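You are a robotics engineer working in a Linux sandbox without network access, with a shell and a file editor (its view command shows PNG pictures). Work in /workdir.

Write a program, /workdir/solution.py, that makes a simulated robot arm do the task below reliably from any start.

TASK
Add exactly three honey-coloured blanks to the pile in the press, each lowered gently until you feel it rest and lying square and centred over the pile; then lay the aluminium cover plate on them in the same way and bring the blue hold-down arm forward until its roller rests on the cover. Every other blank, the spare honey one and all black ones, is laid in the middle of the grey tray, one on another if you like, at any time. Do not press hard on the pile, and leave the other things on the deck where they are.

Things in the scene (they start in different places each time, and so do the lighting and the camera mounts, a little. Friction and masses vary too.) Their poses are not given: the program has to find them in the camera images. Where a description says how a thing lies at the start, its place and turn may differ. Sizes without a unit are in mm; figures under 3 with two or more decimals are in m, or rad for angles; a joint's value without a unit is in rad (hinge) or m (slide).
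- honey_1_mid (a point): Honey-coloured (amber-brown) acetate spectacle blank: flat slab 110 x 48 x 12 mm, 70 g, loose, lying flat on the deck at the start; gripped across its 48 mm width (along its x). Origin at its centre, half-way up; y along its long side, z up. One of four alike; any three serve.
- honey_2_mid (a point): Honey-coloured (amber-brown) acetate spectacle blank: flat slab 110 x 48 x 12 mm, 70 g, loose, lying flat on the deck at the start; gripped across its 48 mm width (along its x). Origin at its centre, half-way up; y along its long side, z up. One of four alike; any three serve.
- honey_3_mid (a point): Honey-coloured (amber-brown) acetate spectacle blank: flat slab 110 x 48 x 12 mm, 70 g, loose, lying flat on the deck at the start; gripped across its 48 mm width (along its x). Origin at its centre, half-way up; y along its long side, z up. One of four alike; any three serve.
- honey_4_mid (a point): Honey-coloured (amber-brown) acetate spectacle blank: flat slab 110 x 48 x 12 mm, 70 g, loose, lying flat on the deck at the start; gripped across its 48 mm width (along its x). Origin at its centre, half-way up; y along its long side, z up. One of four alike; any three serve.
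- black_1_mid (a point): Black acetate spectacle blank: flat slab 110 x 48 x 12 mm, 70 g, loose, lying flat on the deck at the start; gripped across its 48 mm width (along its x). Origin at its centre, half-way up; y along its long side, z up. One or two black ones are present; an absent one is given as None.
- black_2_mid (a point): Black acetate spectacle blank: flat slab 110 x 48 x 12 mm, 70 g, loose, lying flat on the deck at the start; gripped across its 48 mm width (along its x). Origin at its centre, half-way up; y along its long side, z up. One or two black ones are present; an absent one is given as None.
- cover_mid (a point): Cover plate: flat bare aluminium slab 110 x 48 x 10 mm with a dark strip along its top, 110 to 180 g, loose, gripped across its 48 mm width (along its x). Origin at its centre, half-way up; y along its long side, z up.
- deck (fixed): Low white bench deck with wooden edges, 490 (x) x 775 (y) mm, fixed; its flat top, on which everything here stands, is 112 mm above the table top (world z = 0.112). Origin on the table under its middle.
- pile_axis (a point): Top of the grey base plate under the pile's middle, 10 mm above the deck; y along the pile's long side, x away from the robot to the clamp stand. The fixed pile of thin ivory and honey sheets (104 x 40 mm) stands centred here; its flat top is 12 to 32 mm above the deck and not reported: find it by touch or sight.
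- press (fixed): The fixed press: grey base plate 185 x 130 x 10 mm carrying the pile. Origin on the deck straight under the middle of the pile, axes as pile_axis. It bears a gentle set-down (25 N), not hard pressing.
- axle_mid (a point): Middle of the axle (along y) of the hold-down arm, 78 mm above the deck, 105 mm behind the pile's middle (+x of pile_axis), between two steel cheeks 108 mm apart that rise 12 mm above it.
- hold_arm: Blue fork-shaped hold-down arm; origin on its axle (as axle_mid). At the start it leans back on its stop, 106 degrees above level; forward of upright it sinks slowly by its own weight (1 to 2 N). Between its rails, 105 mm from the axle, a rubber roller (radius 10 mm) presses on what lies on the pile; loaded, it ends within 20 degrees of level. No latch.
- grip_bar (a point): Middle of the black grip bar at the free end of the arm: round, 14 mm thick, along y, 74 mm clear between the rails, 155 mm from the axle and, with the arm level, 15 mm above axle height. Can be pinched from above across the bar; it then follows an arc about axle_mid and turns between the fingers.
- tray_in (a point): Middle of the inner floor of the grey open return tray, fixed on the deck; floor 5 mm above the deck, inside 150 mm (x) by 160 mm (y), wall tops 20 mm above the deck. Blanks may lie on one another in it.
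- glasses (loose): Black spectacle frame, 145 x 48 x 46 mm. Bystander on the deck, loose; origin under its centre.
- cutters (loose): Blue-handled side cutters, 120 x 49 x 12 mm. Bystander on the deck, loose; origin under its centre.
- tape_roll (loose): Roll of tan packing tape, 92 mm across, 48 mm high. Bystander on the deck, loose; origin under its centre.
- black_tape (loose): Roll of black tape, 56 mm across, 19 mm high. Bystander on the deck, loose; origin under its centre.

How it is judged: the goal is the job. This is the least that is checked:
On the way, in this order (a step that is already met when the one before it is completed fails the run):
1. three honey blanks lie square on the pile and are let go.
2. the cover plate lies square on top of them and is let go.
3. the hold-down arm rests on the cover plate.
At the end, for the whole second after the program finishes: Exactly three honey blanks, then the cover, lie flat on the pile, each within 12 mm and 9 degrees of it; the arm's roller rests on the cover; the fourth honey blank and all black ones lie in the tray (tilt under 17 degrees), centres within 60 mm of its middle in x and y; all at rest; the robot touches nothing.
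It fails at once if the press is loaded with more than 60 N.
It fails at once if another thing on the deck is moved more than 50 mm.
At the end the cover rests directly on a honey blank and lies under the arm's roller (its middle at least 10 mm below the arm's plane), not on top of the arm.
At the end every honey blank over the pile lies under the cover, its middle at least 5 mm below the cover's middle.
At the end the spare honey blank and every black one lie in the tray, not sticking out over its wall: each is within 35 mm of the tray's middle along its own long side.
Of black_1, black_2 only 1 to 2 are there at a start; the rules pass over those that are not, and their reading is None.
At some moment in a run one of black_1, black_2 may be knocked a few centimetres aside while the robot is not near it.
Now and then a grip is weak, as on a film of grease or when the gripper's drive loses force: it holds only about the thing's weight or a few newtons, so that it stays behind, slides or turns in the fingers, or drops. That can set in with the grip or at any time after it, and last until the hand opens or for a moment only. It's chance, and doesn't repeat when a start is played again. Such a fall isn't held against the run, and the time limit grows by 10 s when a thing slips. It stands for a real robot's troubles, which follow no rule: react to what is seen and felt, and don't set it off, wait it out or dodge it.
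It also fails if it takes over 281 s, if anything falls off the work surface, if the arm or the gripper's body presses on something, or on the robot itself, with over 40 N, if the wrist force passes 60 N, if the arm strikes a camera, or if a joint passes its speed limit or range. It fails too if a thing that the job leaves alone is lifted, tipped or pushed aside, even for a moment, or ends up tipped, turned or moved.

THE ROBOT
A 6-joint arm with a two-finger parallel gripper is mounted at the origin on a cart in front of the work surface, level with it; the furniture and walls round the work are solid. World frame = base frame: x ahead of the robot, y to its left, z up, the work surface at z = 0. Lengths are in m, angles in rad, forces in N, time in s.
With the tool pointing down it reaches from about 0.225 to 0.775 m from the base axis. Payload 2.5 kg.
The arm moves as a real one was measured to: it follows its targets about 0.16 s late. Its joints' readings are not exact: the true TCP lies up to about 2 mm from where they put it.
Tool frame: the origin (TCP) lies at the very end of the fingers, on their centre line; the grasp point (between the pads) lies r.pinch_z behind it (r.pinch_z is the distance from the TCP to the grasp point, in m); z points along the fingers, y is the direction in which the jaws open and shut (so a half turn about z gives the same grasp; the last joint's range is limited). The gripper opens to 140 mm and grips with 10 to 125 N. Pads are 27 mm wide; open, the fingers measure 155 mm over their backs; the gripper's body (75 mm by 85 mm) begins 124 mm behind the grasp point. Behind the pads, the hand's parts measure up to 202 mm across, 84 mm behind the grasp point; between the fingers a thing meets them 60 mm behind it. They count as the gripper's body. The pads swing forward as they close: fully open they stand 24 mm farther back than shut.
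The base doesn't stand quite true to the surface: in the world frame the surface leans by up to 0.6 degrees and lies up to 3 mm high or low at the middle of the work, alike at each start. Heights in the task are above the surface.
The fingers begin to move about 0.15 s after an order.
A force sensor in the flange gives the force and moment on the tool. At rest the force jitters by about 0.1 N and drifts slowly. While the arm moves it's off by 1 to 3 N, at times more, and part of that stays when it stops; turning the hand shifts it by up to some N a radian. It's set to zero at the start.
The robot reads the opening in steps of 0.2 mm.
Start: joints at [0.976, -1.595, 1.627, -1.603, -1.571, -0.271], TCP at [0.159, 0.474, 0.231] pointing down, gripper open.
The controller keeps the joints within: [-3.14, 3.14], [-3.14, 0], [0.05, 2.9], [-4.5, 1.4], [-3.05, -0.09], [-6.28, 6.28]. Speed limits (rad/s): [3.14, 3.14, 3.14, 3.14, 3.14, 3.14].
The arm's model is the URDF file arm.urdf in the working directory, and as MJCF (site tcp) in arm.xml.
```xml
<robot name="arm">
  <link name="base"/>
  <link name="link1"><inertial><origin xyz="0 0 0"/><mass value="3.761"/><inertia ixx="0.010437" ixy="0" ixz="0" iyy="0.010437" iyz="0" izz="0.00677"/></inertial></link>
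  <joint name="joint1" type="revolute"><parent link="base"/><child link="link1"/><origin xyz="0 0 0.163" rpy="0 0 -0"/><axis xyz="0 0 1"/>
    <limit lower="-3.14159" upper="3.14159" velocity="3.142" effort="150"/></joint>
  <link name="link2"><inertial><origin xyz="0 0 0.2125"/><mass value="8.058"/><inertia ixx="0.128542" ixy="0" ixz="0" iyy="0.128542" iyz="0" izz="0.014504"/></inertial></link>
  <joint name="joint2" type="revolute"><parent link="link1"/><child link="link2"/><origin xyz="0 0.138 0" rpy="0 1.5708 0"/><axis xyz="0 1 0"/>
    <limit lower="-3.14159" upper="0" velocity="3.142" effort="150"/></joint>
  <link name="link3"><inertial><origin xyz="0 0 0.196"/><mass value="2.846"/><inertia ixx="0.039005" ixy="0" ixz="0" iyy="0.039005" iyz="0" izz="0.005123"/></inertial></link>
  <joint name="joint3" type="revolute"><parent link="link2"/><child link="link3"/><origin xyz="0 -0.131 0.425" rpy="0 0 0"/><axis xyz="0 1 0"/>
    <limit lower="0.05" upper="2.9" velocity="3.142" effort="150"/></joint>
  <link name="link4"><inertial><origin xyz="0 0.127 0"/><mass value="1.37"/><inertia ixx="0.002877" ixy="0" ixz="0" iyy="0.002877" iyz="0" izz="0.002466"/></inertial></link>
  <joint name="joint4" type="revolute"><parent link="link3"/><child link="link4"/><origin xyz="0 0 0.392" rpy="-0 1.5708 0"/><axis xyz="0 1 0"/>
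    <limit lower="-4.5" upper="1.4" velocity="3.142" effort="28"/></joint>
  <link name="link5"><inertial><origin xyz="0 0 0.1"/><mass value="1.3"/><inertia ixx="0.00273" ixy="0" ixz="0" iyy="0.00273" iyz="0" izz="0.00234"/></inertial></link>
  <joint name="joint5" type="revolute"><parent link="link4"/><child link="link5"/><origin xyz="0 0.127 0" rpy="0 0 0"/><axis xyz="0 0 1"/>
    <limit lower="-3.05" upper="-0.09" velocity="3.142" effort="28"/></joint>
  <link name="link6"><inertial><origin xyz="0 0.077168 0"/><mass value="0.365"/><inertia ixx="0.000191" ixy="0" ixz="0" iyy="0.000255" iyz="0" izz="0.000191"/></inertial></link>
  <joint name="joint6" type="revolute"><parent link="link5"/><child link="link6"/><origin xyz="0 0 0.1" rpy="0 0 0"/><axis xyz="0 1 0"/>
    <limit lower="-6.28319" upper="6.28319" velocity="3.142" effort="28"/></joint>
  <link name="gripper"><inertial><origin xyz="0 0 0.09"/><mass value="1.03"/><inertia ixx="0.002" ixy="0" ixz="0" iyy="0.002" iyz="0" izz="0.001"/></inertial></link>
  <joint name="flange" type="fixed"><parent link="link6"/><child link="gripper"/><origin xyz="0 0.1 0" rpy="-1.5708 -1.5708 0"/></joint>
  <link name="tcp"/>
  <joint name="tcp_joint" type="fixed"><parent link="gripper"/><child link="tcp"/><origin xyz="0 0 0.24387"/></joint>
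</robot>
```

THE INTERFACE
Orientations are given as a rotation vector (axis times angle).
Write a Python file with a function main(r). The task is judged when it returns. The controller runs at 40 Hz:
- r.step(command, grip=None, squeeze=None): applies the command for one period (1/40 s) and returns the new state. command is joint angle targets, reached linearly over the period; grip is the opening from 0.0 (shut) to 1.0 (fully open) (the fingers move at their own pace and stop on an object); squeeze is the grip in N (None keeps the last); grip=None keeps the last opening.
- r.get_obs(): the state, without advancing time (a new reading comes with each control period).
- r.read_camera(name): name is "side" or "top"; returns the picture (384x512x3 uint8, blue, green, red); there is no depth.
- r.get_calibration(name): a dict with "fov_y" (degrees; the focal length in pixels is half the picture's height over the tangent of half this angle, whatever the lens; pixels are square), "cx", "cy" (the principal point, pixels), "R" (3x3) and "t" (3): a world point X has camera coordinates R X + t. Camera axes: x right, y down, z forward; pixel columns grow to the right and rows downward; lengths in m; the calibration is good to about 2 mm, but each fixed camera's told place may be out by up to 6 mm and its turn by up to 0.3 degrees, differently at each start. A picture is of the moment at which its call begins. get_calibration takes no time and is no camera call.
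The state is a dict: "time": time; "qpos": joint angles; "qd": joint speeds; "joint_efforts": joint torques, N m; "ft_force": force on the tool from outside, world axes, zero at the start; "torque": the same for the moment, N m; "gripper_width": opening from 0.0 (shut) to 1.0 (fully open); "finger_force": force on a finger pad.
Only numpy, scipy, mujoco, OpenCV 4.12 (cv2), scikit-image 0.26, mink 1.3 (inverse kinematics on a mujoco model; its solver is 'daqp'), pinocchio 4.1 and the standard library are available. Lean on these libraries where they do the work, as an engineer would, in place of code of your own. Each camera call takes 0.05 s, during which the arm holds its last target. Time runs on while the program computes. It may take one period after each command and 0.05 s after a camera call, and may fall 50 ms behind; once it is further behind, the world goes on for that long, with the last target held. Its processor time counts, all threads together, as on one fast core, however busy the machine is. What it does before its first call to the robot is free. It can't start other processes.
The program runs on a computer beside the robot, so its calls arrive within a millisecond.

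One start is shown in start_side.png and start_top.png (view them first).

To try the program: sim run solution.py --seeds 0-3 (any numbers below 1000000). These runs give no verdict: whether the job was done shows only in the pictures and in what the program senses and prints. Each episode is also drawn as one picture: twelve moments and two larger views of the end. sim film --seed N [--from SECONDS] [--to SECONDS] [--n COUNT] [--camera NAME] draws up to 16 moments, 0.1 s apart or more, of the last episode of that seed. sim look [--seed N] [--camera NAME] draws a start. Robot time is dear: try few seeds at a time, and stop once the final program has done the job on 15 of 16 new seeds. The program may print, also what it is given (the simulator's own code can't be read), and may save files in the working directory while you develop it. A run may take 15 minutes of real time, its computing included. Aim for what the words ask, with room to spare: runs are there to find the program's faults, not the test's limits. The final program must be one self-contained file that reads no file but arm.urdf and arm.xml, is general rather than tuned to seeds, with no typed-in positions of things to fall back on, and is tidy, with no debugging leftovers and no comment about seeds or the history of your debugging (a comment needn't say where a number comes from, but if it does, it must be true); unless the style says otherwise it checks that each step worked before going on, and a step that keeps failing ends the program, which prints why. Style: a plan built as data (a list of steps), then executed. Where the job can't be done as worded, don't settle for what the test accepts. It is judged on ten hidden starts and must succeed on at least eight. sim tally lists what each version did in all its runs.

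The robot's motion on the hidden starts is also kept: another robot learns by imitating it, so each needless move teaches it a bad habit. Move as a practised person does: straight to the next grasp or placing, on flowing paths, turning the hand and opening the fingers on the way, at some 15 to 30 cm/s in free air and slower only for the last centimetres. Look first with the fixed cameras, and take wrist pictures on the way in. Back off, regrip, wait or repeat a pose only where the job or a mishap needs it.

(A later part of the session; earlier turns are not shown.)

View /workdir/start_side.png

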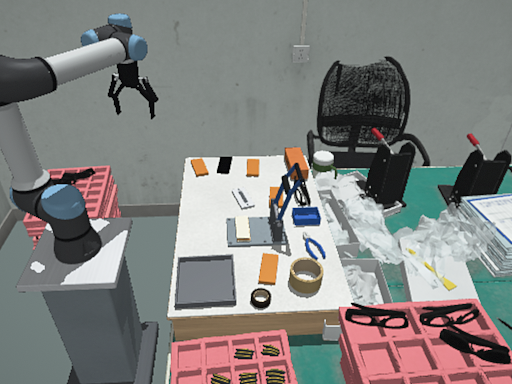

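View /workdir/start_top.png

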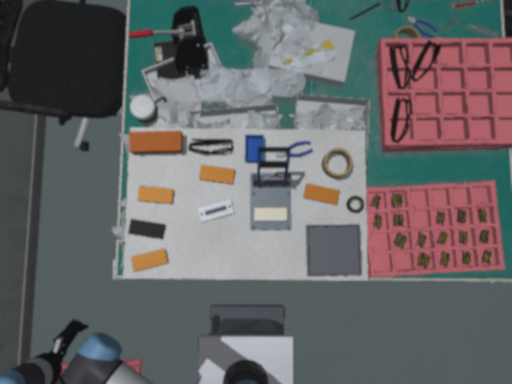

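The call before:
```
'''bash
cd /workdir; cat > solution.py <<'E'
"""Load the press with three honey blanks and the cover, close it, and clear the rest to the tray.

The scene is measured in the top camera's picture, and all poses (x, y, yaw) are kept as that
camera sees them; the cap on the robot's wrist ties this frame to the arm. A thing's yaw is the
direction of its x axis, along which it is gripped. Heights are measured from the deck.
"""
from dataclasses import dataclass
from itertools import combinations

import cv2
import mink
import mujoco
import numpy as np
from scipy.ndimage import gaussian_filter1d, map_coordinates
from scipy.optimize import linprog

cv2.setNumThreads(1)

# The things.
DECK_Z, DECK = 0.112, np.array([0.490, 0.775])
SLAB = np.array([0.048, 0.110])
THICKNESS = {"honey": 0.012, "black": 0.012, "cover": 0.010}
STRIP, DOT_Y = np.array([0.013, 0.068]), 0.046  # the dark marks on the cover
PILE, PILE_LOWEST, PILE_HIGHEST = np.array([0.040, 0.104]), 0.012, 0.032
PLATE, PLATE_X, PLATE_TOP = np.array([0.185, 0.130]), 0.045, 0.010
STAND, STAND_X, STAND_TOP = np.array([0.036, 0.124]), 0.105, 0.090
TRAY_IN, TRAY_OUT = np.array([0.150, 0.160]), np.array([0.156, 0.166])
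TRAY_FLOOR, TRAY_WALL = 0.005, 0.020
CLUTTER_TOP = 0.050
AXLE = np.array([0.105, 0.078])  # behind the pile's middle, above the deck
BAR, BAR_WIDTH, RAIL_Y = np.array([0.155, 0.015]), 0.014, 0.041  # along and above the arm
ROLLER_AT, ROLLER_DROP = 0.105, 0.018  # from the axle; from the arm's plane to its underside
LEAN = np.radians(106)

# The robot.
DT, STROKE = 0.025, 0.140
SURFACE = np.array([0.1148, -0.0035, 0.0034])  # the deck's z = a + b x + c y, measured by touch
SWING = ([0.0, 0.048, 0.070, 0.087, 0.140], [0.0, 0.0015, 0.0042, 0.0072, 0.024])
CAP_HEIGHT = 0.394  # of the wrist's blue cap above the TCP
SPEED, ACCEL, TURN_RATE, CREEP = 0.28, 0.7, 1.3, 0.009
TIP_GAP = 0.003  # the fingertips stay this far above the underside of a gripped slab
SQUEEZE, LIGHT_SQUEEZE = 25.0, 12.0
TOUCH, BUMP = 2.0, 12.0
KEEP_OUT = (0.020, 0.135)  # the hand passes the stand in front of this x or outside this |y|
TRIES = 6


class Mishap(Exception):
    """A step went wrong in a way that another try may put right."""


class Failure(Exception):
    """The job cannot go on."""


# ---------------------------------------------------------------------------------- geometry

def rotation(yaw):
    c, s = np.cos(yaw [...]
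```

View /workdir/pics/a.png

```text
0 0.71s [ 0.6  -0.02  0.85  0.84  0.84  0.77  0.81  0.8   0.69] [0.596 0.   ] 44.997032165527344 15.097535133361816 [ 0.008 -0.001]
1 0.68s [0.75 0.25 0.86 0.84 0.84 0.83 0.83 0.81 0.75] [0.584 0.006] 25.780426025390625 10.630609512329102 [-0.008  0.012]
2 0.71s [0.63 0.16 0.84 0.84 0.83 0.82 0.8  0.8  0.7 ] [0.596 0.   ] 45.99524688720703 22.59406280517578 [ 0.003 -0.009]
3 0.78s [ 0.63 -0.11  0.85  0.84  0.84  0.83  0.77  0.37  0.71] [ 0.59  -0.006] 50.24679946899414 12.691712379455566 [-0.004 -0.001]
4 0.73s [ 0.32 -0.06  0.81  0.8   0.8   0.79  0.82  0.8   0.7 ] [0.584 0.   ] 42.21635437011719 57.060935974121094 [-0.    -0.001]
5 0.67s [ 0.5  -0.1   0.8   0.8   0.79  0.79  0.79  0.79  0.68] [0.59 0.  ] 46.1065559387207 9.885711669921875 [ 0.004 -0.012]
6 0.72s [ 0.32 -0.26  0.79  0.79  0.73  0.68  0.77  0.75  0.59] [0.59 0.  ] 63.52174377441406 10.15424633026123 [-0.006 -0.007]
7 0.74s [0.5  0.09 0.82 0.82 0.81 0.81 0.81 0.42 0.72] [0.596 0.   ] 36.848506927490234 36.83476638793945 [ 0.006 -0.003]
8 0.69s [ 0.55 -0.09  0.81  0.79  0.79  0.78  0.79  0.38  0.69] [0.59 0.  ] 57.007938385009766 65.0 [-0.001  0.007]
9 0.73s [ 0.48 -0.23  0.85  0.84  0.83  0.83  0.82  0.8   0.7 ] [0.596 0.   ] 48.993648529052734 62.498294830322266 [ 0.015 -0.004]
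10 0.71s [ 0.69 -0.17  0.84  0.84  0.84  0.83  0.76  0.31  0.65] [0.59 0.  ] 64.40733337402344 84.74452209472656 [ 0.001 -0.012]
11 0.70s [ 0.64 -0.06  0.85  0.85  0.85  0.84  0.87  0.86  0.7 ] [0.584 0.   ] 21.953767776489258 75.0 [-0.007 -0.01 ]
```

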